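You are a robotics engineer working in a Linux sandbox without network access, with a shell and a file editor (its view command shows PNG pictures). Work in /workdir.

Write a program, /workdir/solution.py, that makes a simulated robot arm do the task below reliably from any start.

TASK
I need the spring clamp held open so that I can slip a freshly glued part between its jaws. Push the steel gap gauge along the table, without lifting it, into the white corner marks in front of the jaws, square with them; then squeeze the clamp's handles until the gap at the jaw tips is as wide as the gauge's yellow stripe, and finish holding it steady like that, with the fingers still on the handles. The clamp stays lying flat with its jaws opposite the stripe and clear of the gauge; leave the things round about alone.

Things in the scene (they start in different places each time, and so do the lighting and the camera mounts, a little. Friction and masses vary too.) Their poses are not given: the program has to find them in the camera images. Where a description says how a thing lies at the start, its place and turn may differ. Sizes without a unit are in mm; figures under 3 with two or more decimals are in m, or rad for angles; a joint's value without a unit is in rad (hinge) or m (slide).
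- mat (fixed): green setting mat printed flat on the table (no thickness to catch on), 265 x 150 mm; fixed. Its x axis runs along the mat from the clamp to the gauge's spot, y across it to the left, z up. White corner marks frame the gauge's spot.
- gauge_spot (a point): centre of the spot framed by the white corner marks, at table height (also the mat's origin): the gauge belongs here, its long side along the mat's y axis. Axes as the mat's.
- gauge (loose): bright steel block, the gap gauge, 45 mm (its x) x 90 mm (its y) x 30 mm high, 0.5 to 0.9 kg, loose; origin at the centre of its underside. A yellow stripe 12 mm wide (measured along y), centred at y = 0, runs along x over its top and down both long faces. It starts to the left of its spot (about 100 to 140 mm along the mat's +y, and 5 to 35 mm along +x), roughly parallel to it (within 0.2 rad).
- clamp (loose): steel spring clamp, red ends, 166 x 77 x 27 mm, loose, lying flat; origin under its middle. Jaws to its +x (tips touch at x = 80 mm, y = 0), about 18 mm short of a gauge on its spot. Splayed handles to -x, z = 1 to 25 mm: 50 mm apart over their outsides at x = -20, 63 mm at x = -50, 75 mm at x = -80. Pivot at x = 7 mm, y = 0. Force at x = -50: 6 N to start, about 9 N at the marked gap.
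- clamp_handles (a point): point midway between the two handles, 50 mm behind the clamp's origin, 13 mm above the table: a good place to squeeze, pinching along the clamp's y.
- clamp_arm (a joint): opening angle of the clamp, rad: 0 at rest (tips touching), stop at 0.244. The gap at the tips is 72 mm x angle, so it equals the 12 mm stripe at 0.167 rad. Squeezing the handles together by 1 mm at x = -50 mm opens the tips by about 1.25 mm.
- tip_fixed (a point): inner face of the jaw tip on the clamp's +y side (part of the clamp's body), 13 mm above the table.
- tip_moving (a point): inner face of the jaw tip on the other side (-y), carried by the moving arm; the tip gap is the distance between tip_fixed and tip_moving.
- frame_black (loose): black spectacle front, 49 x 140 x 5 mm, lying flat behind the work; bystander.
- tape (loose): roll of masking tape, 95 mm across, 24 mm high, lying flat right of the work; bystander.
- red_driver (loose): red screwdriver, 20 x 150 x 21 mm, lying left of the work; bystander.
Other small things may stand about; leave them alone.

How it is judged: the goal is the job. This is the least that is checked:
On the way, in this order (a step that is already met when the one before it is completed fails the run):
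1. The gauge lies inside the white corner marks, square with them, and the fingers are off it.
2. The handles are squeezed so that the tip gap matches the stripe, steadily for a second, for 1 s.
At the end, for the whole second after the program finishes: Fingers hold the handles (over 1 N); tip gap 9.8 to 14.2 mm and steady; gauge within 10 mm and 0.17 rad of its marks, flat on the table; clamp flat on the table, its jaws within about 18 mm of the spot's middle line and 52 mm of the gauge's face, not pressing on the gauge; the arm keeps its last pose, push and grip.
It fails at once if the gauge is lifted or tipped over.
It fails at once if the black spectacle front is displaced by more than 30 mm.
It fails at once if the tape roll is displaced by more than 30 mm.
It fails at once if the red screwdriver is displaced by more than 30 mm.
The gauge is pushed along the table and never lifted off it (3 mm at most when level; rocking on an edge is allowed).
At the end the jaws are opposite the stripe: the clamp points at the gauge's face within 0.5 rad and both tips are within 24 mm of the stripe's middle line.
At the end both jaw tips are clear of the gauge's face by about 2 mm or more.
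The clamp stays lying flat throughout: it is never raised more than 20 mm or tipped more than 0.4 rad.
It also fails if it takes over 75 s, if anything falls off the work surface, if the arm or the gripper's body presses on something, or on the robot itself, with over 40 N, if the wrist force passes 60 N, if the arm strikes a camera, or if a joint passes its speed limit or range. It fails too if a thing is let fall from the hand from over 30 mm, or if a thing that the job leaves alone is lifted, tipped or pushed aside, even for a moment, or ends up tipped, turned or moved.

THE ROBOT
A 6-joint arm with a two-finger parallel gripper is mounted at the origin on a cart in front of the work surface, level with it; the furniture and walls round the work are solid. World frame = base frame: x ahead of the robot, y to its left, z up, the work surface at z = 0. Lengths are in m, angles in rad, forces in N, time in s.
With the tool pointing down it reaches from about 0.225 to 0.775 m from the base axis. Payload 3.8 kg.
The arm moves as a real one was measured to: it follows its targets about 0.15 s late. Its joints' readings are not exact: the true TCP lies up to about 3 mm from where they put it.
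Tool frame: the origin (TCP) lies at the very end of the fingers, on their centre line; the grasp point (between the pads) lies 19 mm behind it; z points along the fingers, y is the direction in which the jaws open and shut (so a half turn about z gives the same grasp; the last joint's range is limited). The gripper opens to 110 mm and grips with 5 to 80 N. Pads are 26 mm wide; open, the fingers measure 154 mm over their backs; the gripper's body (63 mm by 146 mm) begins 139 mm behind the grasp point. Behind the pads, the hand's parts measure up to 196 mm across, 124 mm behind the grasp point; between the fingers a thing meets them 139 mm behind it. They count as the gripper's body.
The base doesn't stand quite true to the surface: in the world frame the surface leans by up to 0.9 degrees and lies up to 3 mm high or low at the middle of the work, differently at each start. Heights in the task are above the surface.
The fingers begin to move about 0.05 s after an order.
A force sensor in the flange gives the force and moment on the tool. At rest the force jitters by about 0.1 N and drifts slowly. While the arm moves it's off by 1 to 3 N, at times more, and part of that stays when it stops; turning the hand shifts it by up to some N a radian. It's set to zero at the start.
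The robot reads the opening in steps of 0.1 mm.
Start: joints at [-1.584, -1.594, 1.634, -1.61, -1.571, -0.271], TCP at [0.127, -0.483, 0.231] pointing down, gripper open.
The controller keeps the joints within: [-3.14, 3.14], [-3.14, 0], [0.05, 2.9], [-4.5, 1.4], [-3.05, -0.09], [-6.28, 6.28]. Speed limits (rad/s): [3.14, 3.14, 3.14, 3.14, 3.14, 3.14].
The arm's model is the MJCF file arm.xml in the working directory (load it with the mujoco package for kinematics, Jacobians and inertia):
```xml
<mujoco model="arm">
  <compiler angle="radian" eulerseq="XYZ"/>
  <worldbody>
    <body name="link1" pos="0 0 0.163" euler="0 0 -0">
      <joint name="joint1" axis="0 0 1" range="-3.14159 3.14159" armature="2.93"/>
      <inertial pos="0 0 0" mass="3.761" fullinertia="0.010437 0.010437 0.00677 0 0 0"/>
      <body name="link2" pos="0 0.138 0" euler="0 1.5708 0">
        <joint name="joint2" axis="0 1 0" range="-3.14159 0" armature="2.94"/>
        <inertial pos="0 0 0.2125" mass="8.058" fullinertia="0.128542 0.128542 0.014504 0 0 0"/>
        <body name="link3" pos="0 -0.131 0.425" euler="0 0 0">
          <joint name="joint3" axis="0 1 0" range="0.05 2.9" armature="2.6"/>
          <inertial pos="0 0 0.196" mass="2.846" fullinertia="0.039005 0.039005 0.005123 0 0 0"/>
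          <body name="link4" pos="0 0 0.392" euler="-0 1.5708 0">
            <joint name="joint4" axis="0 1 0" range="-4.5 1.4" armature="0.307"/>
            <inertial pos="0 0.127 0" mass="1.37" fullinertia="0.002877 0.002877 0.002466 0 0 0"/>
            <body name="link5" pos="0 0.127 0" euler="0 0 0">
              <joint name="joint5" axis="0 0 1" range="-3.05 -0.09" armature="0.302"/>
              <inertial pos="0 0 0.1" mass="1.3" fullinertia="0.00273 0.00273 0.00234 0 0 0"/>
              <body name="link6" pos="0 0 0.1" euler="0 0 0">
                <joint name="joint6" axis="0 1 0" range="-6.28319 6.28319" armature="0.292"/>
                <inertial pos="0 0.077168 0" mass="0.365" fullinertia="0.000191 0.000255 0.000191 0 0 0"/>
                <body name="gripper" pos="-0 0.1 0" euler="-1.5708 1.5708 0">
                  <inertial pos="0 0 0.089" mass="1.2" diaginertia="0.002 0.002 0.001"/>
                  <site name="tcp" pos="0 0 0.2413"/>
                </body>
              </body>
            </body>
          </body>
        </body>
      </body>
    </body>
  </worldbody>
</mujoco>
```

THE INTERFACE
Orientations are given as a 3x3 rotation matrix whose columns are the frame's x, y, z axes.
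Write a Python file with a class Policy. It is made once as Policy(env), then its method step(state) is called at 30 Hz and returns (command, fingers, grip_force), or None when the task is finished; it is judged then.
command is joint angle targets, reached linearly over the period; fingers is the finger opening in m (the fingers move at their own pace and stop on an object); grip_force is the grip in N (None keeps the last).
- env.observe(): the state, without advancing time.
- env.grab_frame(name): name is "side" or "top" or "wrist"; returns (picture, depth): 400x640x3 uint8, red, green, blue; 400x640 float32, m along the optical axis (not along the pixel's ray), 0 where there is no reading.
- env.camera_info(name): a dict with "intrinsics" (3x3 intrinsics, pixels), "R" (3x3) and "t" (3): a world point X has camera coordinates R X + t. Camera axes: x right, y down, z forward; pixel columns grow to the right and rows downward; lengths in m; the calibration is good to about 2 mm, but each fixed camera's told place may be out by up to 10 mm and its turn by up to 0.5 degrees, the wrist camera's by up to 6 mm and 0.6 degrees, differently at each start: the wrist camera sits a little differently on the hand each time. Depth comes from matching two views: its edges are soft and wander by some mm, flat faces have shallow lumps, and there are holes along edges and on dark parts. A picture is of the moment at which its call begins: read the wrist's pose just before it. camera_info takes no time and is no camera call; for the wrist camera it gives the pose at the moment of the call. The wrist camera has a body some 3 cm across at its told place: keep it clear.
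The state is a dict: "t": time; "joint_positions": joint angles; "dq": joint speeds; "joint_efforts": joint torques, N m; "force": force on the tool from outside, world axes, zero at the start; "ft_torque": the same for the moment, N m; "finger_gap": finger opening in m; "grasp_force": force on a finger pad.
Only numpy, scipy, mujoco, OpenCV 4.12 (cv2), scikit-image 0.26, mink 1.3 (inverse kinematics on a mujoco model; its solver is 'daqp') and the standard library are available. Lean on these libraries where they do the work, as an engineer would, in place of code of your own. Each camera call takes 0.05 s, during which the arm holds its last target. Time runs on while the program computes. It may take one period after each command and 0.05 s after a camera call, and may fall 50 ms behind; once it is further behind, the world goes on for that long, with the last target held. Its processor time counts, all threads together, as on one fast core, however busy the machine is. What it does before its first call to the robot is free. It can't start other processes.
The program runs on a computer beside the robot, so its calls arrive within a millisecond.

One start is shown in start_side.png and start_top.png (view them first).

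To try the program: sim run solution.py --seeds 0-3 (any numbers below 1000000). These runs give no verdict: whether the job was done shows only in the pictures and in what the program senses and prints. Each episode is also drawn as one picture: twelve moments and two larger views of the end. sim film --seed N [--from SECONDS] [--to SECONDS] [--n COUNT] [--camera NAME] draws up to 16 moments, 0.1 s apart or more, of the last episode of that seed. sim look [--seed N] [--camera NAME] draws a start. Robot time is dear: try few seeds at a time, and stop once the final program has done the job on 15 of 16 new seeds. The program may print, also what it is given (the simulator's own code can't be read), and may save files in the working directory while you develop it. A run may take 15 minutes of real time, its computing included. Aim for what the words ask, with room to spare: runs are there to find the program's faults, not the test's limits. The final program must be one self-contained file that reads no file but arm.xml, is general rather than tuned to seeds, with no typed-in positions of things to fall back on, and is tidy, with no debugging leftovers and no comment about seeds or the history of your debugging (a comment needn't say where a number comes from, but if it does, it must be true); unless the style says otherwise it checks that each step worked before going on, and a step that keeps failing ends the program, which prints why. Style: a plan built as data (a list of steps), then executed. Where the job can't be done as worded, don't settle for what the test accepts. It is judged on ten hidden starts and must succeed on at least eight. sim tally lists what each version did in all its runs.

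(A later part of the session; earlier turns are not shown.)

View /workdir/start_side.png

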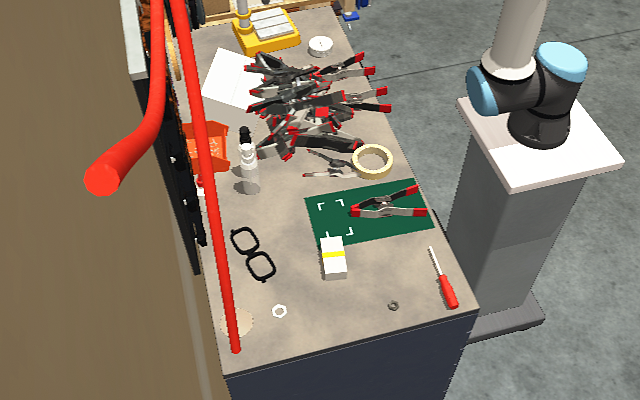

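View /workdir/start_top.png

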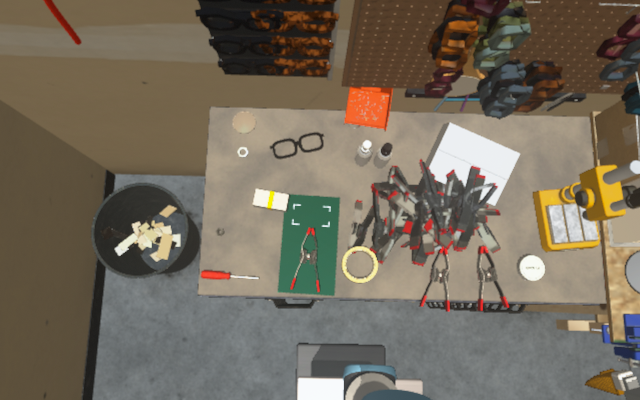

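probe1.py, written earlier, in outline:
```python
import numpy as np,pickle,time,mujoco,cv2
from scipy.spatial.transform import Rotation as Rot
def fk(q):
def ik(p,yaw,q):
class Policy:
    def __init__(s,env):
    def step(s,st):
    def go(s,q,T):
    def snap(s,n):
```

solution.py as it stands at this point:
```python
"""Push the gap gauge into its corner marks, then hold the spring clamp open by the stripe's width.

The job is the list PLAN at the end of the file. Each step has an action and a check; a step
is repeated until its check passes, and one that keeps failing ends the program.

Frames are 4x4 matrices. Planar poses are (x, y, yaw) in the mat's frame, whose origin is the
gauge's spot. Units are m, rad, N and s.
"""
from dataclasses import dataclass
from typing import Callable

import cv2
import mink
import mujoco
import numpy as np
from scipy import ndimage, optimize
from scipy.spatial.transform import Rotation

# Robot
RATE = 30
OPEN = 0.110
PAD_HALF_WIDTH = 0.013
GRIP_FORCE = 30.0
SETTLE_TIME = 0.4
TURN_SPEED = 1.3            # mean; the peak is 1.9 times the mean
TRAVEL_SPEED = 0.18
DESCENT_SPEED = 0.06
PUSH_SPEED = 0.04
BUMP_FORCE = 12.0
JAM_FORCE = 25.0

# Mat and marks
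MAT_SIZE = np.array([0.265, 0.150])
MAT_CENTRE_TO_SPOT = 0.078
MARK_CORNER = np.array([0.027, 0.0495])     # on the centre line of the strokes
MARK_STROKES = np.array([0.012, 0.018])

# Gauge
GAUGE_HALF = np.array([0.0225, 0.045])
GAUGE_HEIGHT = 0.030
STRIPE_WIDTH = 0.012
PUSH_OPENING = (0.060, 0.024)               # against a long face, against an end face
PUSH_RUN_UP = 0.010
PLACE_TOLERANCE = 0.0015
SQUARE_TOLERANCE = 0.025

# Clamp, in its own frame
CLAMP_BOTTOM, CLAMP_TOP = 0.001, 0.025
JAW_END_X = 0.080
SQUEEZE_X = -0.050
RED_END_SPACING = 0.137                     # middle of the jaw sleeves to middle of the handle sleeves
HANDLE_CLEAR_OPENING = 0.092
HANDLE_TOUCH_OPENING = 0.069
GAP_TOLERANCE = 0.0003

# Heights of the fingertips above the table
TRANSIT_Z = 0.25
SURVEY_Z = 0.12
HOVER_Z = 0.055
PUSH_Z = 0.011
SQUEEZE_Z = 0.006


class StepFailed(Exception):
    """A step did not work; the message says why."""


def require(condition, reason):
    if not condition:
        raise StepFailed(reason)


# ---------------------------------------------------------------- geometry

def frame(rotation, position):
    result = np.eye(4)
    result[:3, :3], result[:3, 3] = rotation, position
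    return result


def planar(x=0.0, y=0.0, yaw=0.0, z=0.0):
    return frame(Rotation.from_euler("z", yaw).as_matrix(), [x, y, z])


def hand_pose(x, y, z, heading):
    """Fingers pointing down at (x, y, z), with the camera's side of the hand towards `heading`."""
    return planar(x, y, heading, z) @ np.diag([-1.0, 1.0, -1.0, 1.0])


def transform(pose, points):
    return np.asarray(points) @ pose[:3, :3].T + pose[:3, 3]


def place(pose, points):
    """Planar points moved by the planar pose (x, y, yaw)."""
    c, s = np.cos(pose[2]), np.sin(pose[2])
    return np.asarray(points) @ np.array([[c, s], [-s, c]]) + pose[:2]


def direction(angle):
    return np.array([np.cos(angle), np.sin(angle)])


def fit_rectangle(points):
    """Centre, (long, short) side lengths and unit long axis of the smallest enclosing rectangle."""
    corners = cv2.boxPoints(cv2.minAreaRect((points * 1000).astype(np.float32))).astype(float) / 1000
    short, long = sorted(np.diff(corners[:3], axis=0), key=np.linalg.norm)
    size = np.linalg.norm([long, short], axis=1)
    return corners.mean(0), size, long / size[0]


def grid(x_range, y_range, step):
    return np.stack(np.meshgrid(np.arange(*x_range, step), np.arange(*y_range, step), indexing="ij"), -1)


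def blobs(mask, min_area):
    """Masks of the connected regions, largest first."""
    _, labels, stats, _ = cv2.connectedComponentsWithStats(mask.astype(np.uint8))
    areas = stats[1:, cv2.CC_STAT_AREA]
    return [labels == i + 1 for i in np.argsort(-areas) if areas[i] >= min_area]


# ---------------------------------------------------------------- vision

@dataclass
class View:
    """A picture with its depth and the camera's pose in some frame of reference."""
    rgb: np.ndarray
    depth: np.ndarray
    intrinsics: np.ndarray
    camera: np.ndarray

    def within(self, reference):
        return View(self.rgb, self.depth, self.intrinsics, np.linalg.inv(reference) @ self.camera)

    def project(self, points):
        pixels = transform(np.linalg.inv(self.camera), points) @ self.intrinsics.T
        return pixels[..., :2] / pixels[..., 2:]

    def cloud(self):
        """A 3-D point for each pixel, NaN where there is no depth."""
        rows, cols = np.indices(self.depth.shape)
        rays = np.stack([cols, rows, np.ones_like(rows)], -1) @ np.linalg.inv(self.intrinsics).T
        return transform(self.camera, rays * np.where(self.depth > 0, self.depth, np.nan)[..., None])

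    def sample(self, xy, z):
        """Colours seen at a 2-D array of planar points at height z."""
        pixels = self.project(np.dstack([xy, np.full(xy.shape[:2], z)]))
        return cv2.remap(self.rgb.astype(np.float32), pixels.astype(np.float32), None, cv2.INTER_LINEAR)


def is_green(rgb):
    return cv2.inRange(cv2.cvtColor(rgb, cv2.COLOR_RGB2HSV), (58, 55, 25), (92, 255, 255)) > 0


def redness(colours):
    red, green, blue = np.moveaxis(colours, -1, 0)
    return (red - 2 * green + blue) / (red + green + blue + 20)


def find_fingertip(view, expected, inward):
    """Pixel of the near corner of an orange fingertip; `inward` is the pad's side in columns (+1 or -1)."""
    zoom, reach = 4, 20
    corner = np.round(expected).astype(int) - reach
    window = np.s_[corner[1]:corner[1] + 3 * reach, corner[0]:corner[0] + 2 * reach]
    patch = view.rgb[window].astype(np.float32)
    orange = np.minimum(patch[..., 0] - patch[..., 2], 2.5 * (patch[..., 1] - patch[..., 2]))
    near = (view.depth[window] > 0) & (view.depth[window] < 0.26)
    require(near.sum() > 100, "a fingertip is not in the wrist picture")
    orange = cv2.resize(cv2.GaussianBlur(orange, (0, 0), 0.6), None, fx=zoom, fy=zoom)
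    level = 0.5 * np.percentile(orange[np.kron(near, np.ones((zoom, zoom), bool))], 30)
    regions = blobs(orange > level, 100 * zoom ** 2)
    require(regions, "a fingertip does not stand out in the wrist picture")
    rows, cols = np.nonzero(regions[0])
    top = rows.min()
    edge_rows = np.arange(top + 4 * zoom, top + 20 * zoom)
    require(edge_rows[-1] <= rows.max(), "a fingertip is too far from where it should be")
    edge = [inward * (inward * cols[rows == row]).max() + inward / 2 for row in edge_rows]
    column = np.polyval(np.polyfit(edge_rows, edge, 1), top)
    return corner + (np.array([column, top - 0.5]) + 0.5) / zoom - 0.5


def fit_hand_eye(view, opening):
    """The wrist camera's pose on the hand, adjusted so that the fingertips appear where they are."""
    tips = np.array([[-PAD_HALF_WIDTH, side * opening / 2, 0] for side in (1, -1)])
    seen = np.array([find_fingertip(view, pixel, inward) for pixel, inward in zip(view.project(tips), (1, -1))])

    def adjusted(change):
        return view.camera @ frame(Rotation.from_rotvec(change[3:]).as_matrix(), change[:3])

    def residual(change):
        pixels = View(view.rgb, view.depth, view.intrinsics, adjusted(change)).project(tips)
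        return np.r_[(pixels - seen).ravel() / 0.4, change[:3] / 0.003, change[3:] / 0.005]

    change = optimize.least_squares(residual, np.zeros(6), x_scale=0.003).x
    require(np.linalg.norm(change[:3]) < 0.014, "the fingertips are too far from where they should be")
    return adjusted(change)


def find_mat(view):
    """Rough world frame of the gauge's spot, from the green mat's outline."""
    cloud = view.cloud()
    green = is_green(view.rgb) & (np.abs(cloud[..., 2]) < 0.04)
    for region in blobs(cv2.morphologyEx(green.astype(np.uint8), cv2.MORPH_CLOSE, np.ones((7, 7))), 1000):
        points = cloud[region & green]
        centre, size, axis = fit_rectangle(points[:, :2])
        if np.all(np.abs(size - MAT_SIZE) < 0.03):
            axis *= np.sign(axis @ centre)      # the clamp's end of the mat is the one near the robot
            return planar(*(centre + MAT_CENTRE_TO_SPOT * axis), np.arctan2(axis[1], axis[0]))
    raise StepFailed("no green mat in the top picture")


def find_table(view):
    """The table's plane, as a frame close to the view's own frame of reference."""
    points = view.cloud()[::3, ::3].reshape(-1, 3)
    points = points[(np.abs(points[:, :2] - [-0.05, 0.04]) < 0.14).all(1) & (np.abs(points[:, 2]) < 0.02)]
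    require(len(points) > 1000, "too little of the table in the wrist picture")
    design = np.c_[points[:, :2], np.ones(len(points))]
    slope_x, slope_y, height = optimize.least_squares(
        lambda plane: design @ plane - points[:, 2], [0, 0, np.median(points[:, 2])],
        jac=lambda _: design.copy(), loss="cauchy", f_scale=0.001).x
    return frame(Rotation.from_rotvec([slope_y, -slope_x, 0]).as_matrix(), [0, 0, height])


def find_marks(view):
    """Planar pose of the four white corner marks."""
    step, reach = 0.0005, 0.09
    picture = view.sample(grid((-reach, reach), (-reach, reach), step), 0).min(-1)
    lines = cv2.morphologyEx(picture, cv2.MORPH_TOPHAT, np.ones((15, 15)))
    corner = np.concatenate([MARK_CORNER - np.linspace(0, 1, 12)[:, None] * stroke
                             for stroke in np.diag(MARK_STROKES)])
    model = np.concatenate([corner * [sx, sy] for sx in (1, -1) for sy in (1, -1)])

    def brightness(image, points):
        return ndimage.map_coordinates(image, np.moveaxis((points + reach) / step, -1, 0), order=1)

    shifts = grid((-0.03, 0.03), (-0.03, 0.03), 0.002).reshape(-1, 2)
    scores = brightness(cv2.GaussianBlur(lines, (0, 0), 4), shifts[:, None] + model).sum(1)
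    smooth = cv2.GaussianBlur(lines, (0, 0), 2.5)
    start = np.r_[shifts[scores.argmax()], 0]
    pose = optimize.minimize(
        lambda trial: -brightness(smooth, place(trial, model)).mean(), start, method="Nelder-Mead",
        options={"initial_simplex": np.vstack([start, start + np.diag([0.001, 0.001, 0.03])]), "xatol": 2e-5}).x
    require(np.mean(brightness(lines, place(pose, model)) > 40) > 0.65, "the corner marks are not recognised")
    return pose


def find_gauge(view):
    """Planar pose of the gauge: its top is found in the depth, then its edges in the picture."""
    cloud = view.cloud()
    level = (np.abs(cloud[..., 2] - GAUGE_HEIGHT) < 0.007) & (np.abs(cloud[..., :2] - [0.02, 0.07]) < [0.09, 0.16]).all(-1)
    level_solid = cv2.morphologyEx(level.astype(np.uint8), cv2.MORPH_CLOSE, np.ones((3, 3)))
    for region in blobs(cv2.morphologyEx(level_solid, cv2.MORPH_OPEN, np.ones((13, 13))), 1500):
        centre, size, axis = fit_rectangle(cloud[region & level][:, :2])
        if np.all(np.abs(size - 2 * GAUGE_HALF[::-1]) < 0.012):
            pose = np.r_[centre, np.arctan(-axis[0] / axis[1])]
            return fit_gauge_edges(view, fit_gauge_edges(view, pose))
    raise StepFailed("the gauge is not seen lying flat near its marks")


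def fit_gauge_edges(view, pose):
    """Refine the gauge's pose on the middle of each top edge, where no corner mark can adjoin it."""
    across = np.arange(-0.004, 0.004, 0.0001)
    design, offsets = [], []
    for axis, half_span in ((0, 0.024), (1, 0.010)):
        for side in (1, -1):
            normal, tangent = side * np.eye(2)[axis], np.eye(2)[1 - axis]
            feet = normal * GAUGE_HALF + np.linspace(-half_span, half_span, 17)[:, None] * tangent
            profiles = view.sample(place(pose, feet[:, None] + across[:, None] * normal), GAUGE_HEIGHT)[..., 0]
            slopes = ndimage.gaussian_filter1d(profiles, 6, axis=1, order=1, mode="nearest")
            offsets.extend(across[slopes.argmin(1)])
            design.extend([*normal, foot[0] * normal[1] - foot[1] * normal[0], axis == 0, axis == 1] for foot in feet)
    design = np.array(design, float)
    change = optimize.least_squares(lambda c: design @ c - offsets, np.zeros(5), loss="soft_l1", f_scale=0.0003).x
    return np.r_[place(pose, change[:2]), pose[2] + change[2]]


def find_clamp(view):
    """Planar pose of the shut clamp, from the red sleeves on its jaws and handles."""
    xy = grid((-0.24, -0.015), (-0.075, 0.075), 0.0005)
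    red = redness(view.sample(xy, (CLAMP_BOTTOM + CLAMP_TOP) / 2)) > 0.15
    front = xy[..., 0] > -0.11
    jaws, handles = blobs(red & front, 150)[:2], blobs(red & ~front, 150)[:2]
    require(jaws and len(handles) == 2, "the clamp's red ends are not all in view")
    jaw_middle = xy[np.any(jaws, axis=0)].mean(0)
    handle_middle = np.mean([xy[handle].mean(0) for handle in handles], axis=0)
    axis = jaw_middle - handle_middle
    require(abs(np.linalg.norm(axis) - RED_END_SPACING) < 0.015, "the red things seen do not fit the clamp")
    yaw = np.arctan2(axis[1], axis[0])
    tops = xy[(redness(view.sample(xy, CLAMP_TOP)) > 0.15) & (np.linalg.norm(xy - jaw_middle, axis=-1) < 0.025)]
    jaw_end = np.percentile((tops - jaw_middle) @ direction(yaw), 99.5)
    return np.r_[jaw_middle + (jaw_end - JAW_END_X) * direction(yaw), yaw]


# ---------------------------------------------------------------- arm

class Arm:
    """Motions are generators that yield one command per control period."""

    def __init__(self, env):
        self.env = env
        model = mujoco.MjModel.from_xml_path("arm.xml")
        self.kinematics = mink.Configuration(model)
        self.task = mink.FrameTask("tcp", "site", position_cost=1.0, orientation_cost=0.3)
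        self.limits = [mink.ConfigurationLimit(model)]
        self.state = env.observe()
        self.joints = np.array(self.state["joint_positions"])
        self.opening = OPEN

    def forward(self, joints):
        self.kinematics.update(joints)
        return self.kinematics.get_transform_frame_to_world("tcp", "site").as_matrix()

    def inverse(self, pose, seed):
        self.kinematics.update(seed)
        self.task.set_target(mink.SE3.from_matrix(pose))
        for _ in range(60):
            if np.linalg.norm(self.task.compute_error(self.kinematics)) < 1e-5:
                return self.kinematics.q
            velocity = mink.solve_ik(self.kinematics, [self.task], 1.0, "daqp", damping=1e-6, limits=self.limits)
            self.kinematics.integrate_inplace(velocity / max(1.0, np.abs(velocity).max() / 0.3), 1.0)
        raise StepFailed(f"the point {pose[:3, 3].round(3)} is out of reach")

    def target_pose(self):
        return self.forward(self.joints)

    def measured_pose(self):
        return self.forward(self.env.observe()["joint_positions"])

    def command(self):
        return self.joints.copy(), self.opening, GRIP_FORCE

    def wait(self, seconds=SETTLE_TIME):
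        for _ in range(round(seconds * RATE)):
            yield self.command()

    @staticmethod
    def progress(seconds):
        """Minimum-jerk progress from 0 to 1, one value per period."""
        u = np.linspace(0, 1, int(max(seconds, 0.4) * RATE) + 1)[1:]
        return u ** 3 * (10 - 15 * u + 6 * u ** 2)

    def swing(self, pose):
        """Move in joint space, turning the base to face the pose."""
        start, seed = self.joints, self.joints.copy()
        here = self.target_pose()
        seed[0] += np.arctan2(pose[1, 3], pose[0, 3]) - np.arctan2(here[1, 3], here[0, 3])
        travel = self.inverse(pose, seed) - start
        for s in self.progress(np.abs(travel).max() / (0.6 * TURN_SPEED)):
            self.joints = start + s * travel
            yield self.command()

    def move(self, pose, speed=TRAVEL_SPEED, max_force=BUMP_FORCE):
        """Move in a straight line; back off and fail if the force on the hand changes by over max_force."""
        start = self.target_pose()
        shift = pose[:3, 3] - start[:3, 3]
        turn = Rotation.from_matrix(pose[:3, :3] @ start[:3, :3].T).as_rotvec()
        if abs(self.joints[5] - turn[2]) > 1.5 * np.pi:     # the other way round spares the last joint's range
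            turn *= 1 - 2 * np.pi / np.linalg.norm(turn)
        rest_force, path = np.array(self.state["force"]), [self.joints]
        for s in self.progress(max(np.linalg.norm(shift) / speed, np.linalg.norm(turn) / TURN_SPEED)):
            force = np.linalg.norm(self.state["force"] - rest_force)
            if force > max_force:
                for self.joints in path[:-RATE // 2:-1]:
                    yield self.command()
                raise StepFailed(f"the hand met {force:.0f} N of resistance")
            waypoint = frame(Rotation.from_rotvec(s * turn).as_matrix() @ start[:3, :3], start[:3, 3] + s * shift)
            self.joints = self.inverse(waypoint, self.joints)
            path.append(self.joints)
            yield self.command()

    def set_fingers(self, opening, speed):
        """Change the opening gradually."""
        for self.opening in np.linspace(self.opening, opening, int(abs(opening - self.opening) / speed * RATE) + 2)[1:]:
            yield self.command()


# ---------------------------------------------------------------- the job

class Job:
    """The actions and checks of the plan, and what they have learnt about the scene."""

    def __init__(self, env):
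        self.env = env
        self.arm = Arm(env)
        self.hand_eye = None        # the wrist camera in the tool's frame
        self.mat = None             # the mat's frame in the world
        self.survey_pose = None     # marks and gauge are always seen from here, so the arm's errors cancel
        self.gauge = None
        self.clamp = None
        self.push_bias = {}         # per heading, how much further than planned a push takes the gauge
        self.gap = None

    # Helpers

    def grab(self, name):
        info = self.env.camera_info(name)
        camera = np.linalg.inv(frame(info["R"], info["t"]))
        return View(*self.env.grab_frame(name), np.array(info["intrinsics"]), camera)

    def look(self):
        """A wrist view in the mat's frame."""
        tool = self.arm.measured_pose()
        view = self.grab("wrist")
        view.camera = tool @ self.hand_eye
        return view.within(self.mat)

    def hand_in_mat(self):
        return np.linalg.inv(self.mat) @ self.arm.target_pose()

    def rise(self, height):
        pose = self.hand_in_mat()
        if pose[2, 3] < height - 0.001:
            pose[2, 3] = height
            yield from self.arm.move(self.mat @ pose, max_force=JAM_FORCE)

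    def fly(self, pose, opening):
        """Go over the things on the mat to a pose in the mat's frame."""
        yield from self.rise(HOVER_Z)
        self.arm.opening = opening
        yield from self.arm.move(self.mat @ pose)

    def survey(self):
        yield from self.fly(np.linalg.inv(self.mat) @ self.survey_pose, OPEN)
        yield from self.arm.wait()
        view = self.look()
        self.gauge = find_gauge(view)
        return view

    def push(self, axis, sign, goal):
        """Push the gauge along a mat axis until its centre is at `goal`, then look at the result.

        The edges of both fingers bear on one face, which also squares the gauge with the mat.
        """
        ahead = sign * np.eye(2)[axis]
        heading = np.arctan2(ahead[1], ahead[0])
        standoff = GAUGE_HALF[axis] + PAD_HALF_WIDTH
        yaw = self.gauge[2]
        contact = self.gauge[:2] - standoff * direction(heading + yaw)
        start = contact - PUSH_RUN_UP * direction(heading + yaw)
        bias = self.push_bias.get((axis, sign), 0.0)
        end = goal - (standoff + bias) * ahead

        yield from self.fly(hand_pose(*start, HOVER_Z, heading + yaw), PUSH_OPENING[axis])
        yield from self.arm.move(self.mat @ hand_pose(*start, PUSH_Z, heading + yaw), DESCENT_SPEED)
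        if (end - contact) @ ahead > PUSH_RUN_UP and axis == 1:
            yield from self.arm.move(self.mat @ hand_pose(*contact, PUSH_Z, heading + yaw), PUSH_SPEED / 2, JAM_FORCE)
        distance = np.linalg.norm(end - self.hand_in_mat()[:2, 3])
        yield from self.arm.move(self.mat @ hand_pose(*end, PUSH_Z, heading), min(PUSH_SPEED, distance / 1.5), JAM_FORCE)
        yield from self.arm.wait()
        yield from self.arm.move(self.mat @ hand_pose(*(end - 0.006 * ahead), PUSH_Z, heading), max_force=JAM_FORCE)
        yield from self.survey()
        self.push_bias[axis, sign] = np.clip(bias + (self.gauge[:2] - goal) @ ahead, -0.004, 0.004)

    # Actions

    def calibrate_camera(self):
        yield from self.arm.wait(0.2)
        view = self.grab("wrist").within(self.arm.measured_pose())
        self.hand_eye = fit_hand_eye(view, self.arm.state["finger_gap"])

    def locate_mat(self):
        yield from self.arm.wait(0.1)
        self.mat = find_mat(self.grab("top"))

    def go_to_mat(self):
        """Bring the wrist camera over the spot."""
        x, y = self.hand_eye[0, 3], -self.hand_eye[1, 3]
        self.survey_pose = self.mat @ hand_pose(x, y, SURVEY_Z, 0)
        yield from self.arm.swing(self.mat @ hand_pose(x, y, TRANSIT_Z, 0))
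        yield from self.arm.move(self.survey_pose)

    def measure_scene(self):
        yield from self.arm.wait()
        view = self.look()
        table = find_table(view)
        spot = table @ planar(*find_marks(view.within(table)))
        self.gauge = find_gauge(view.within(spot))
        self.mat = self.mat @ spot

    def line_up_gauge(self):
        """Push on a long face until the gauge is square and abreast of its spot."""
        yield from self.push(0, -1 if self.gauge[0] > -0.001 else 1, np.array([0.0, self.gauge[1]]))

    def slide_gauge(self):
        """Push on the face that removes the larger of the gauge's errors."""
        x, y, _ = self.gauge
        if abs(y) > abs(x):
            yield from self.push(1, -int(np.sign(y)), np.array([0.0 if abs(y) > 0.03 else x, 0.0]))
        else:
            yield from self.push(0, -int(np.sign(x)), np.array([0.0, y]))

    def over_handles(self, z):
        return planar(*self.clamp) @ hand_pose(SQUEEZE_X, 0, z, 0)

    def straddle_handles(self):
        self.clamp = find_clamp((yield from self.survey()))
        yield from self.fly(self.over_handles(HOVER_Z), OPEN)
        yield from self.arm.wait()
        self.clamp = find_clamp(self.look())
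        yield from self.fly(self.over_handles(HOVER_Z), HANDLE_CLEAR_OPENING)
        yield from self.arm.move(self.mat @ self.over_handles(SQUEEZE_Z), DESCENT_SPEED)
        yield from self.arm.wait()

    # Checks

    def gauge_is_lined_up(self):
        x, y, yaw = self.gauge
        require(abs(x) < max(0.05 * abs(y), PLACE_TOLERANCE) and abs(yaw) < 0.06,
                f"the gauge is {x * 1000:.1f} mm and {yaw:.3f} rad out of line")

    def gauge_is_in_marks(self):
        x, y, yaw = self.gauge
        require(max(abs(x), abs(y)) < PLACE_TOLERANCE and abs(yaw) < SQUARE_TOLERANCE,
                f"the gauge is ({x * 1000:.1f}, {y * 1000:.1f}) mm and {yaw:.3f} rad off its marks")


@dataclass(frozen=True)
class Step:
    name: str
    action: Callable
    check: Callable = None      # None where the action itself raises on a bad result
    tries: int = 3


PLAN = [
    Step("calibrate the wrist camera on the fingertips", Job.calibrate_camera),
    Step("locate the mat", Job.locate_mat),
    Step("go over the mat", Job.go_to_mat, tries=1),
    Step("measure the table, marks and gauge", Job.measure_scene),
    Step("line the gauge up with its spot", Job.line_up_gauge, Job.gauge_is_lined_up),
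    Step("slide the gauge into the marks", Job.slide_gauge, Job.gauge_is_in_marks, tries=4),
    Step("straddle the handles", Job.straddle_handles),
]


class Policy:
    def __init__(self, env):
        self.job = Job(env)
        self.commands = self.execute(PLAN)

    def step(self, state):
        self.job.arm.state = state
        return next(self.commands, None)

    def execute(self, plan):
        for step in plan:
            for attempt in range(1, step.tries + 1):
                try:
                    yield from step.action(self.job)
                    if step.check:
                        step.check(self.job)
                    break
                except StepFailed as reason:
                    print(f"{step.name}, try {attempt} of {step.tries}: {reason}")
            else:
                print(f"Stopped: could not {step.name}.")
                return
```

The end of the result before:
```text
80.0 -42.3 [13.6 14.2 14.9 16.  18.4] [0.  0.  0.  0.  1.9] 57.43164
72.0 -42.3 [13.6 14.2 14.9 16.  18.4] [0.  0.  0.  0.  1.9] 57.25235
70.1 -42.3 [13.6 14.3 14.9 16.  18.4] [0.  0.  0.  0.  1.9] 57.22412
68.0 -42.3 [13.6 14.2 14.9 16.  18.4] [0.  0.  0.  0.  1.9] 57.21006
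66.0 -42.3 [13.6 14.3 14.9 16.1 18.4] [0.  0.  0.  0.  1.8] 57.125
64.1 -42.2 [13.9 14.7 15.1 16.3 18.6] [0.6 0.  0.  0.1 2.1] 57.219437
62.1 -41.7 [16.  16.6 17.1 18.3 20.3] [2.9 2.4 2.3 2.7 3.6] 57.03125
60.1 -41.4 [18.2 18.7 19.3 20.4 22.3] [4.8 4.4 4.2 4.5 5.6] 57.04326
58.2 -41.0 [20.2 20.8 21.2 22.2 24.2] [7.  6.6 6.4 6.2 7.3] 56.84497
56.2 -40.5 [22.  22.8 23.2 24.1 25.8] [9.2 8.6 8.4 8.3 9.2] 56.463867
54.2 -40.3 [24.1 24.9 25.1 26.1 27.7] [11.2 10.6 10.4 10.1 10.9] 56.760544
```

```bash
cd /workdir; python - <<'E'
s=open('solution.py').read()
def rep(a,b):
    global s
    assert s.count(a)==1,a
    s=s.replace(a,b)
def between(a,b,new):
    global s
    i=s.index(a);j=s.index(b,i);s=s[:i]+new+s[j:]
rep('''TURN_SPEED = 1.3            # mean; the peak is 1.9 times the mean
''','''SWING_SPEED = 0.7           # the arm's speeds are means; the peak is 1.9 times the mean
TURN_SPEED = 1.0
''')
rep('''JAM_FORCE = 25.0
''','''JAM_FORCE = 25.0
SENSOR_SHIFT = 10.0         # allowance for the force reading's shift, per radian that the hand turns
SQUEEZE_SPEED = 0.012
HOLD_FORCE = 2.0
''')
rep('(0.6 * TURN_SPEED)','SWING_SPEED')
rep('if force > max_force:','if force > max_force + SENSOR_SHIFT * s * np.linalg.norm(turn):')
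rep('''PLACE_TOLERANCE = 0.0015
SQUARE_TOLERANCE = 0.025''','''PLACE_TOLERANCE = 0.002
SQUARE_TOLERANCE = 0.02''')
between('HANDLE_CLEAR_OPENING =','\n# Heights','''PIVOT_X = 0.007
TIP_LEVER = 0.072
JAW_BAND = (0.002, 0.005)                   # where the jaws' width is measured, back from their end
GAP_PER_SQUEEZE = 1.1                       # the pads' rear edges bear on the splayed handles
HANDLE_CLEAR_OPENING = 0.092
HANDLE_MIN_OPENING = 0.046
GAP_TOLERANCE = 0.0005
AIM_TOLERANCE = 0.002
MIN_CLEARANCE = 0.006
HOLD_TIME = 1.6
''')
rep('''# ---------------------------------------------------------------- arm
''','''def measure_jaws(view):
    """(x of the jaws' end, y of their middle, width over their outsides), in a frame along the clamp."""
    step = 0.0001
    xy = grid((JAW_END_X - 0.022, JAW_END_X + 0.012), (-0.028, 0.028), step)
    colours = view.sample(xy, CLAMP_TOP)
    excess = colours[..., 0] - colours[..., 1]
    sleeves = redness(colours) > 0.15
    require(sleeves.sum() * step ** 2 > 80e-6, "the jaws are not in view")
    half_way = (np.percentile(excess[sleeves], 70) + np.median(excess[~sleeves])) / 2
    near_sleeves = cv2.dilate(sleeves.astype(np.uint8), np.ones((11, 11))) > 0
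    red = np.any(blobs((excess > half_way) & near_sleeves, 1000)[:2], axis=0)
    require(red.any(), "the jaws do not stand out from the mat")
    end = xy[red][:, 0].max()
    band = (xy[:, 0, 0] < end - JAW_BAND[0]) & (xy[:, 0, 0] > end - JAW_BAND[1]) & red.any(1)
    right, left = np.mean([xy[0, row, 1][[0, -1]] for row in red[band]], axis=0)
    return np.array([end, (left + right) / 2, left - right])


# ---------------------------------------------------------------- arm
''')
between('''        standoff = GAUGE_HALF[axis]''','''    # Actions''','''        bias = self.push_bias.get((axis, sign), 0.0)
        standoff = GAUGE_HALF[axis] + PAD_HALF_WIDTH + bias
        facing = heading + self.gauge[2]
        contact = self.gauge[:2] - standoff * direction(facing)
        start = contact - PUSH_RUN_UP * direction(facing)
        end = goal - standoff * ahead
        speed = np.clip(np.linalg.norm(end - contact) / 1.5, PUSH_SPEED / 8, PUSH_SPEED)

        yield from self.fly(hand_pose(*start, HOVER_Z, facing), PUSH_OPENING[axis])
        yield from self.move(hand_pose(*start, PUSH_Z, facing), DESCENT_SPEED)
        yield from self.move(hand_pose(*contact, PUSH_Z, facing), PUSH_SPEED / 2, JAM_FORCE)
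        yield from self.move(hand_pose(*end, PUSH_Z, heading), speed, JAM_FORCE)
        yield from self.arm.wait()
        yield from self.move(hand_pose(*(end - PUSH_RUN_UP / 2 * ahead), PUSH_Z, heading), PUSH_SPEED, JAM_FORCE)
        yield from self.survey()
        if abs(self.gauge[2]) < SQUARE_TOLERANCE:
            self.push_bias[axis, sign] = np.clip(bias + (self.gauge[:2] - goal) @ ahead, -0.004, 0.004)

    def over_handles(self, z):
        return planar(*self.clamp) @ hand_pose(SQUEEZE_X, 0, z, 0)

    def look_at_jaws(self):
        """Update the tip gap and the place of the jaws' end; the first look must be at shut jaws."""
        end, middle, width = measure_jaws(self.look().within(planar(*self.clamp)))
        if self.shut_width is None:
            self.shut_width = width
        self.gap = (width - self.shut_width) * TIP_LEVER / (JAW_END_X - np.mean(JAW_BAND) - PIVOT_X)
        self.jaw_end = place(self.clamp, [end, middle])

    def aim_error(self):
        """How far the jaws are to the left of the stripe."""
        return self.jaw_end[1] - self.gauge[1]

    def clearance(self):
        return self.gauge[0] - GAUGE_HALF[0] - self.jaw_end[0]

''')
between('''    def over_handles(self, z):
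        return planar(*self.clamp) @ hand_pose(SQUEEZE_X, 0, z, 0)

    def straddle''','    # Checks','''    def straddle_handles(self):
        self.clamp = find_clamp((yield from self.survey()))
        yield from self.fly(self.over_handles(HOVER_Z), OPEN)
        yield from self.arm.wait()
        self.clamp = find_clamp(self.look())
        yield from self.fly(self.over_handles(HOVER_Z), HANDLE_CLEAR_OPENING)
        yield from self.move(self.over_handles(SQUEEZE_Z), DESCENT_SPEED)
        yield from self.arm.wait()
        self.look_at_jaws()

    def take_handles(self):
        """Close the fingers slowly until they bear on both handles."""
        while self.arm.state["grasp_force"] < HOLD_FORCE and self.arm.opening > HANDLE_MIN_OPENING:
            self.arm.opening -= SQUEEZE_SPEED / RATE
            yield self.arm.command()
        yield from self.arm.wait()

    def aim_jaws(self):
        """Slide the held clamp until its jaws face the stripe and stand clear of the gauge."""
        self.look_at_jaws()
        shift = planar(min(0.0, self.clearance() - 2 * MIN_CLEARANCE), -self.aim_error())
        yield from self.move(shift @ self.hand_in_mat(), PUSH_SPEED / 4)
        self.clamp[:2] += shift[:2, 3]
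        yield from self.arm.wait()
        self.look_at_jaws()

    def open_jaws(self):
        """Squeeze by what the measured gap lacks, until it is well inside the tolerance."""
        for _ in range(4):
            lack = STRIPE_WIDTH - self.gap
            if abs(lack) < GAP_TOLERANCE / 3:
                break
            opening = max(self.arm.opening - lack / GAP_PER_SQUEEZE, HANDLE_MIN_OPENING)
            yield from self.arm.set_fingers(opening, SQUEEZE_SPEED)
            yield from self.arm.wait()
            self.look_at_jaws()

    def hold_steady(self):
        """Keep still and watch the gap; on a repeat, first take up any drift."""
        if abs(self.gap - STRIPE_WIDTH) > GAP_TOLERANCE:
            yield from self.open_jaws()
        for _ in range(4):
            yield from self.arm.wait(HOLD_TIME / 4)
            self.look_at_jaws()
            self.gap_matches_stripe()

''')
rep('''

@dataclass(frozen=True)''','''
    def handles_are_held(self):
        require(self.arm.state["grasp_force"] > HOLD_FORCE, "the fingers do not bear on the handles")

    def jaws_face_stripe(self):
        require(abs(self.aim_error()) < AIM_TOLERANCE, f"the jaws are {self.aim_error() * 1000:.1f} mm off the stripe")
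        require(self.clearance() > MIN_CLEARANCE, f"the jaws are only {self.clearance() * 1000:.1f} mm from the gauge")

    def gap_matches_stripe(self):
        self.handles_are_held()
        require(abs(self.gap - STRIPE_WIDTH) < GAP_TOLERANCE, f"the tip gap is {self.gap * 1000:.1f} mm")


@dataclass(frozen=True)''')
rep('''    Step("straddle the handles", Job.straddle_handles),
''','''    Step("straddle the handles", Job.straddle_handles, tries=2),
    Step("take hold of the handles", Job.take_handles, Job.handles_are_held, tries=2),
    Step("open the jaws to the stripe's width", Job.open_jaws, Job.gap_matches_stripe),
    Step("aim the jaws at the stripe", Job.aim_jaws, Job.jaws_face_stripe),
    Step("hold the clamp steady", Job.hold_steady, Job.jaws_face_stripe),
''')
rep('''        yield from self.arm.wait()

    def aim_jaws''','''        yield from self.arm.wait()
        self.look_at_jaws()

    def aim_jaws''')
rep('''        self.look_at_jaws()
        shift =''','''        shift =''')
rep('''        self.gap = None
''','''        self.shut_width = None
        self.jaw_end = None
        self.gap = None
''')
rep('''    def rise(self''','''    def move(self, pose, speed=TRAVEL_SPEED, max_force=BUMP_FORCE):
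        """A straight move to a pose in the mat's frame."""
        yield from self.arm.move(self.mat @ pose, speed, max_force)

    def rise(self''')
rep('self.arm.move(self.mat @ pose, max_force=JAM_FORCE)','self.move(pose, max_force=JAM_FORCE)')
rep('self.arm.move(self.mat @ pose)\n','self.move(pose)\n')
rep('abs(yaw) < 0.06','abs(yaw) < 0.1')
rep('''                return
''','''                return
        print(f"Done: holding the jaws {self.job.gap * 1000:.1f} mm apart, "
              f"{self.job.clearance() * 1000:.0f} mm in front of the gauge.")
''')
open('solution.py','w').write(s)
E
cat solution.py devtail.py > dev.py; sim run dev.py --seeds 0-2
```

```text
seed 0: ran (39.8 s, 0.05 s of it while the program computed)
  peaks (forces smoothed over 0.04 s; joint_speed as a share of its limit): {'wrist_N': 28.89, 'joint_speed': 0.7}
  printed:
    0.2 fit_hand_eye [-2.4475  2.1828  1.9635] 
    0.3 find_mat [583.4952  60.2747   0.    ] 
    3.6 find_table [  1.0897   9.7126 999.9522   2.3051] 
    3.6 find_marks [-4.4529  0.6915 11.0207] 
    3.6 find_gauge [  21.7447  137.5761 -200.2253] 
    14.0 find_gauge [  0.6402 137.4164  -1.6267] 
    slide the gauge into the marks, try 1 of 4: the hand met 26 N of resistance
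    slide the gauge into the marks, try 2 of 4: the hand met 26 N of resistance
    slide the gauge into the marks, try 3 of 4: the hand met 26 N of resistance
    slide the gauge into the marks, try 4 of 4: the hand met 25 N of resistance
    Stopped: could not slide the gauge into the marks.
    end 38.45 grasp 4.637493442569394 0.023932000000000002 [4.1541 8.0326 0.0761] {(0, -1): np.float64(-0.0006402383614254793)}
    log 306032
seed 1: ran (34.95 s)
  peaks (forces smoothed over 0.04 s; joint_speed as a share of its limit): {'wrist_N': 2.08, 'joint_speed': 0.69}
  printed:
    0.2 fit_hand_eye [-1.7208 -2.683   0.3402] 
    0.3 find_mat [598.6553 198.7442   0.    ] 
    3.9 find_table [-11.6643  -5.4171 999.9173   2.3195] 
    3.9 find_marks [  4.     -13.8633  10.0564] 
    3.9 find_gauge [ 21.5695 100.4412  13.4467] 
    14.4 find_gauge [  0.0281 100.3207  -1.7148] 
    22.8 find_gauge [ 0.0243 -0.2274  2.243 ] 
    23.6 find_gauge [ 0.0159 -0.2221  1.272 ] 
    23.6 find_clamp [-119.4578   -1.005   -13.8026] 
    24.6 find_clamp [-121.0255   -0.2821   -8.265 ] 
    26.3 measure_jaws [80.2    -0.5317 14.45  ] 0.092008
    29.1 measure_jaws [80.2  -0.69 15.08] 0.064108
    30.4 measure_jaws [81.9    -0.7533 25.4733] 0.053816
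    30.9 measure_jaws [82.     -0.7867 26.0667] 0.05332
    31.8 measure_jaws [82.     -0.8983 26.07  ] 0.05332
    32.2 measure_jaws [82.1    -0.9033 26.04  ] 0.05332
    32.6 measure_jaws [82.     -0.9117 26.0767] 0.05332
    33.1 measure_jaws [82.     -0.9033 26.08  ] 0.05332
    33.5 measure_jaws [82.     -0.905  26.0767] 0.05332
    Done: holding the jaws 12.0 mm apart, 17 mm in front of the gauge.
    end 33.55 grasp 7.790272723412963 0.05332 [1.2896 8.3892 0.0492] {(0, -1): np.float64(-2.8107420483576757e-05), (1, -1): np.float64(0.00022737445344367995)}
    log 21e819
seed 2: ran (35.55 s, 0.07 s of it while the program computed)
  peaks (forces smoothed over 0.04 s; joint_speed as a share of its limit): {'wrist_N': 2.02, 'joint_speed': 0.68}
  printed:
    0.2 fit_hand_eye [-3.4719  2.0989 -1.2289] 
    0.3 find_mat [630.5335 130.4067   0.    ] 
    3.8 find_table [  6.5884   3.4411 999.9724   1.3543] 
    3.8 find_marks [-6.2437 -3.1526  6.4463] 
    3.8 find_gauge [  13.2369  126.1246 -140.358 ] 
    14.3 find_gauge [  0.8866 125.9979  -0.3177] 
    23.3 find_gauge [ 0.0514 -0.3454 -0.7115] 
    24.2 find_gauge [ 0.0512 -0.3385 -1.1634] 
    24.2 find_clamp [-115.7174    2.388   -45.5704] 
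    25.2 find_clamp [-118.7625    3.3682  -43.0144] 
    26.9 measure_jaws [79.8    -0.0433 14.7667] 0.092008
    29.7 measure_jaws [79.9  -0.09 15.4 ] 0.063736
    31.0 measure_jaws [81.8    -0.13   25.9467] 0.053444000000000005
    31.5 measure_jaws [81.9    -0.1267 26.3   ] 0.053072
    32.4 measure_jaws [81.9    -0.13   26.3333] 0.053072
    32.8 measure_jaws [81.9    -0.1333 26.3267] 0.053072
    33.2 measure_jaws [81.8    -0.1367 26.3667] 0.053072
    33.7 measure_jaws [81.9    -0.1283 26.31  ] 0.053072
    34.1 measure_jaws [81.9    -0.1217 26.31  ] 0.053072
    Done: holding the jaws 12.0 mm apart, 14 mm in front of the gauge.
    end 34.15 grasp 7.958231030407887 0.053072 [-0.7465  1.1589  0.2574] {(0, -1): np.float64(-0.0008865891217019262), (1, -1): np.float64(0.0003454342722613413)}
    log 832a5b
seed 0 drawn, picture: /workdir/pics/film_8_0.png
seed 1 drawn, picture: /workdir/pics/film_8_1.png
seed 2 drawn, picture: /workdir/pics/film_8_2.png
3 run
```

View /workdir/pics/film_8_0.png

```bash
cd /workdir; cat > a4.py <<'E'
import pickle,numpy as np,sys,cv2,solution as S
from probe1 import fk
np.set_printoptions(precision=1,suppress=True,linewidth=200)
L=pickle.load(open(f'd/r_{sys.argv[1]}.pk','rb'));M=np.linalg.inv(L['mat'])
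for s in L['s'][::4]:
    if float(sys.argv[2])<s['t']<float(sys.argv[3]):
        p,R=fk(s['joint_positions']);c,_=fk(s['cmd'])
        print(f"{s['t']:.2f}",S.transform(M,p)*1e3,S.transform(M,c)*1e3,M[:3,:3]@s['force'],round(s['grasp_force'],1),round(s['finger_gap']*1e3,1))
v=[v for n,v,r in L['v'] if n=='find_gauge'][-1]
cv2.imwrite('m.png',cv2.resize(v['rgb'][...,::-1],None,fx=2,fy=2))
E
python a4.py 306032 15 23
```

View /workdir/m.png

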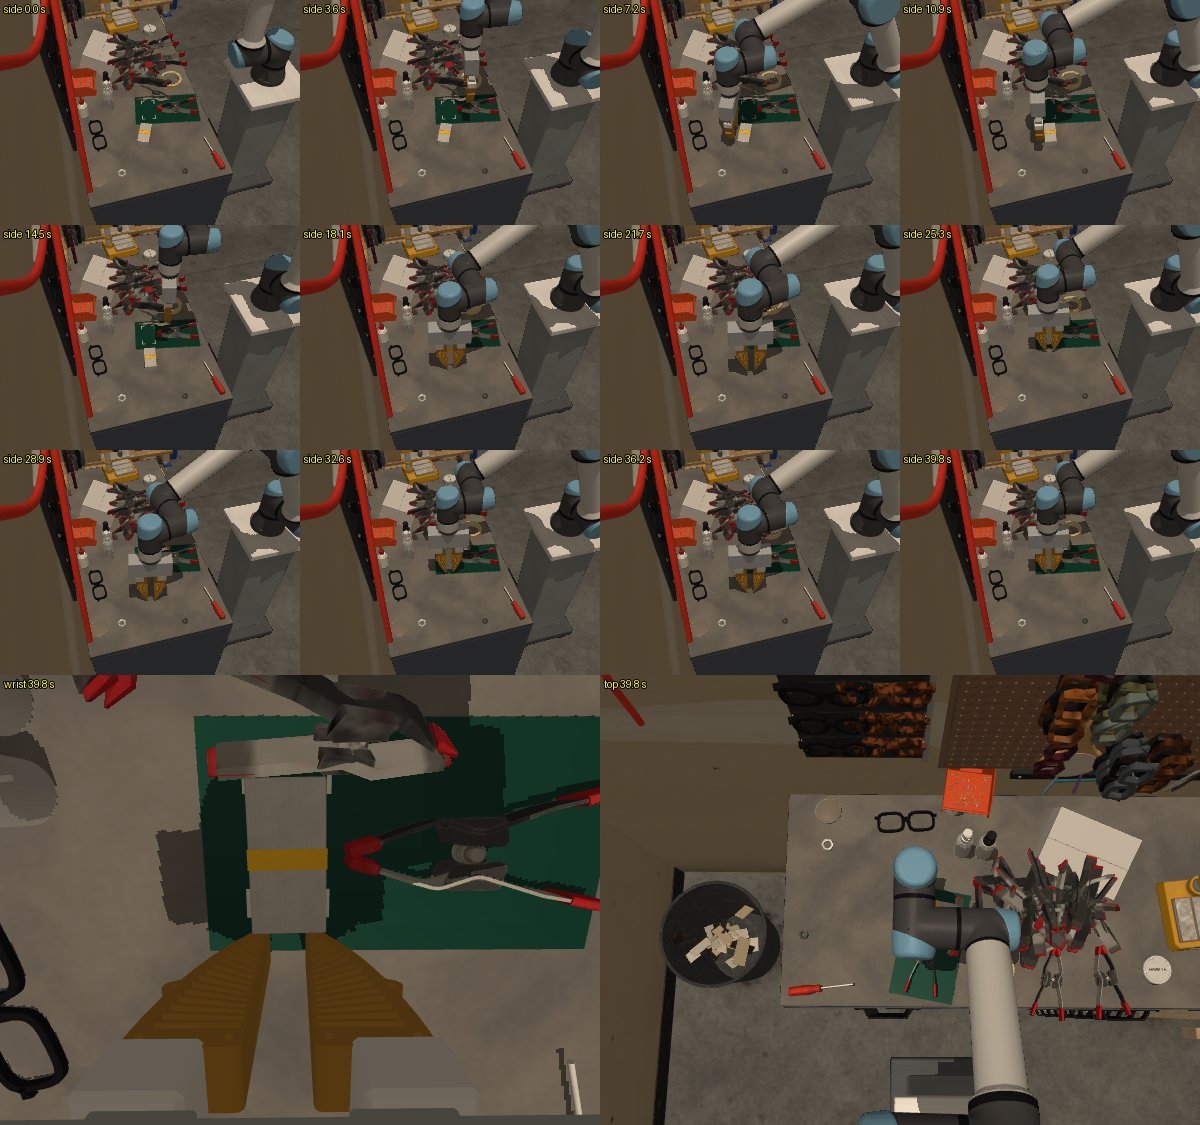

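```text
15.05 [-33.4 121.5  82.1] [-20.9 153.3  71.7] [-2.7 -1.4  1.1] 0.0 24.1
15.18 [-21.4 150.9  72.6] [-10.7 177.8  63.8] [ 0.   1.5 -0.1] 0.0 24.1
15.32 [-11.4 175.4  64.7] [ -3.7 194.7  58.4] [ 1.   0.1 -0.8] 0.0 24.1
15.45 [ -4.5 192.5  59.1] [ -0.1 203.3  55.7] [3.3 1.  0.4] 0.0 24.1
15.58 [ -0.9 201.6  56.2] [  0.7 205.4  55. ] [ 4.  -0.9 -0.3] 0.0 24.1
15.72 [  0.4 204.7  55.1] [  0.8 205.4  54. ] [ 4.3 -0.2  0.2] 0.0 24.1
15.85 [  0.8 205.3  53.2] [  0.7 205.4  45.8] [ 3.4 -0.7  0.7] 0.0 24.1
15.98 [  0.9 205.5  45.1] [  0.8 205.4  31. ] [ 3.7 -0.3  0.7] 0.0 24.1
16.12 [  0.9 205.5  31.5] [  0.7 205.4  17.4] [ 3.9 -0.7  0.4] 0.0 24.1
16.25 [  0.7 205.4  18.8] [  0.8 205.4  11.3] [ 3.9 -1.2 -0.1] 0.0 24.1
16.38 [  0.6 205.3  12.6] [  0.8 205.2  11. ] [ 3.1 -1.1 -0.2] 0.0 24.1
16.52 [  0.7 204.7  11.2] [  0.7 201.7  11. ] [ 3.6 -0.1  0.2] 0.0 24.1
16.65 [  0.7 201.5  11. ] [  0.7 196.9  11. ] [ 3.5 -0.2 -0.1] 0.0 24.1
16.78 [  0.7 197.4  11. ] [  0.7 195.4  11. ] [ 3.5 -0.8 -0.4] 0.0 24.1
16.92 [  0.8 195.8  11. ] [  0.7 195.3  11. ] [ 3.9 -0.7 -0.2] 0.0 24.1
17.05 [  0.7 195.4  11. ] [  0.7 194.8  11. ] [ 4.1 -0.1 -0.1] 0.3 24.1
17.18 [  0.7 195.   11. ] [  0.7 193.6  11. ] [ 3.8  0.8 -0.4] 0.7 24.1
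17.32 [  0.7 193.7  11. ] [  0.7 191.4  11. ] [ 3.9  0.7 -0.5] 0.7 24.1
17.45 [  0.7 191.5  11. ] [  0.7 188.1  11. ] [ 3.5  0.4 -0.5] 0.7 24.1
17.58 [  0.7 188.2  11. ] [  0.7 183.5  11. ] [ 3.4  0.9 -1. ] 0.7 24.1
17.72 [  0.6 183.8  11. ] [  0.6 177.8  11. ] [ 2.6  1.8 -0.6] 0.7 24.1
17.85 [  0.6 178.1  11. ] [  0.6 171.   11. ] [ 3.6  1.8 -1.2] 0.7 24.1
17.98 [  0.6 171.3  11. ] [  0.6 163.2  11. ] [ 3.1  1.1 -0.3] 0.7 24.1
18.12 [  0.5 163.6  11. ] [  0.5 154.5  11. ] [ 3.9  1.3 -0.7] 0.7 24.1
18.25 [  0.5 155.   11. ] [  0.5 145.2  11. ] [ 2.9  0.2 -0.8] 0.7 24.1
18.38 [  0.4 145.7  11. ] [  0.4 135.4  11. ] [4.3 1.4 0.4] 0.7 24.1
18.52 [  0.4 136.   11. ] [  0.4 125.5  11. ] [ 3.4  0.7 -0.2] 0.7 24.1
18.65 [  0.4 126.1  11. ] [  0.3 115.5  11. ] [ 3.2  1.4 -1. ] 0.7 24.1
18.78 [  0.3 116.2  11. ] [  0.3 105.8  11. ] [3.7 1.4 0.2] 0.7 24.1
18.92 [  0.3 106.5  11. ] [ 0.2 96.6 11. ] [ 4.3  1.  -0.2] 0.7 24.1
19.05 [ 0.2 97.4 11. ] [ 0.2 88.2 11. ] [ 4.2  0.5 -0.1] 0.7 24.1
19.18 [ 0.2 88.9 11. ] [ 0.1 80.6 11. ] [2.8 0.8 0.2] 0.7 24.1
19.32 [ 0.1 81.3 11. ] [ 0.1 74.  11. ] [ 3.3  0.5 -0.4] 0.7 24.1
19.45 [ 0.2 74.7 11.1] [ 0.1 68.6 11. ] [3.4 1.3 0.7] 0.7 24.1
19.58 [ 0.1 69.3 11.1] [ 0.  64.4 11. ] [4.3 1.6 0.6] 0.7 24.1
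19.72 [ 0.1 65.  11.1] [ 0.  61.4 11. ] [3.4 0.9 1.1] 0.8 24.1
19.85 [-0.3 63.7 11.1] [ 0.  59.4 11. ] [ 1.4 16.6  0.7] 8.6 24.1
19.98 [-0.7 63.2 11.2] [ 0.  58.4 11. ] [ 0.1 25.3  1.1] 13.0 24.1
20.12 [-0.8 63.  11.2] [ 0.  59.1 11. ] [-0.4 28.8  1.3] 14.5 24.1
20.25 [-0.9 63.2 11.2] [ 0.  60.8 11. ] [-0.6 24.8  1.7] 12.5 24.1
20.38 [-0.6 63.7 11.1] [ 0.  63.5 11. ] [ 1.  15.3  1.5] 7.9 24.1
20.52 [-0.2 64.6 11.1] [ 0.  65.4 12.6] [3.  2.2 0.6] 1.4 23.9
20.65 [-0.3 65.  14.9] [ 0.  65.4 33. ] [ 4.2 -0.8 -2.2] 0.0 24.1
20.78 [-0.  65.3 33.1] [ 0.  65.4 53.4] [ 2.6 -1.5 -0.2] 0.0 24.1
20.92 [ 0.5 65.4 49.9] [ 0.  66.2 55. ] [ 3. -1. -0.] 0.0 24.1
21.05 [ 0.3 67.9 54.2] [ 0.1 81.5 55. ] [ 3.2 -2.3  0. ] 0.0 24.1
21.18 [ 0.4 84.1 54.9] [  0.3 118.5  55. ] [ 3.6 -2.9  0.3] 0.0 24.1
21.32 [  0.9 118.6  55.1] [  0.5 163.   55. ] [ 3.1 -1.  -0.3] 0.0 24.1
21.45 [  1.2 159.8  55.2] [  0.7 195.3  55. ] [ 3.3 -0.4 -0.1] 0.0 24.1
21.58 [  0.9 190.5  55. ] [  0.7 205.3  55. ] [ 3.1  1.2 -0.3] 0.0 24.1
21.72 [  0.7 202.6  54.9] [  0.8 205.4  54. ] [ 3.7 -0.2  0. ] 0.0 24.1
21.85 [  0.8 205.   53.1] [  0.7 205.4  45.8] [ 4.3 -0.5  1.3] 0.0 24.1
21.98 [  0.9 205.4  45.1] [  0.8 205.4  31. ] [ 3.1 -0.8  1. ] 0.0 24.1
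22.12 [  0.9 205.5  31.5] [  0.7 205.4  17.4] [ 4.2 -1.   0. ] 0.0 24.1
22.25 [  0.7 205.4  18.8] [  0.8 205.4  11.3] [ 2.9 -1.  -0.3] 0.0 24.1
22.38 [  0.6 205.4  12.6] [  0.8 205.2  11. ] [ 3.7 -0.2 -0.2] 0.0 24.1
22.52 [  0.7 204.7  11.2] [  0.7 201.7  11. ] [3.6 0.4 0.3] 0.0 24.1
22.65 [  0.7 201.5  11. ] [  0.7 196.9  11. ] [ 3.4 -0.7  0. ] 0.0 24.1
22.78 [  0.7 197.5  11. ] [  0.7 195.4  11. ] [ 3.9 -0.7 -0.5] 0.0 24.1
22.92 [  0.8 195.8  11. ] [  0.7 195.3  11. ] [ 3.7 -0.1  0.1] 0.0 24.1
```

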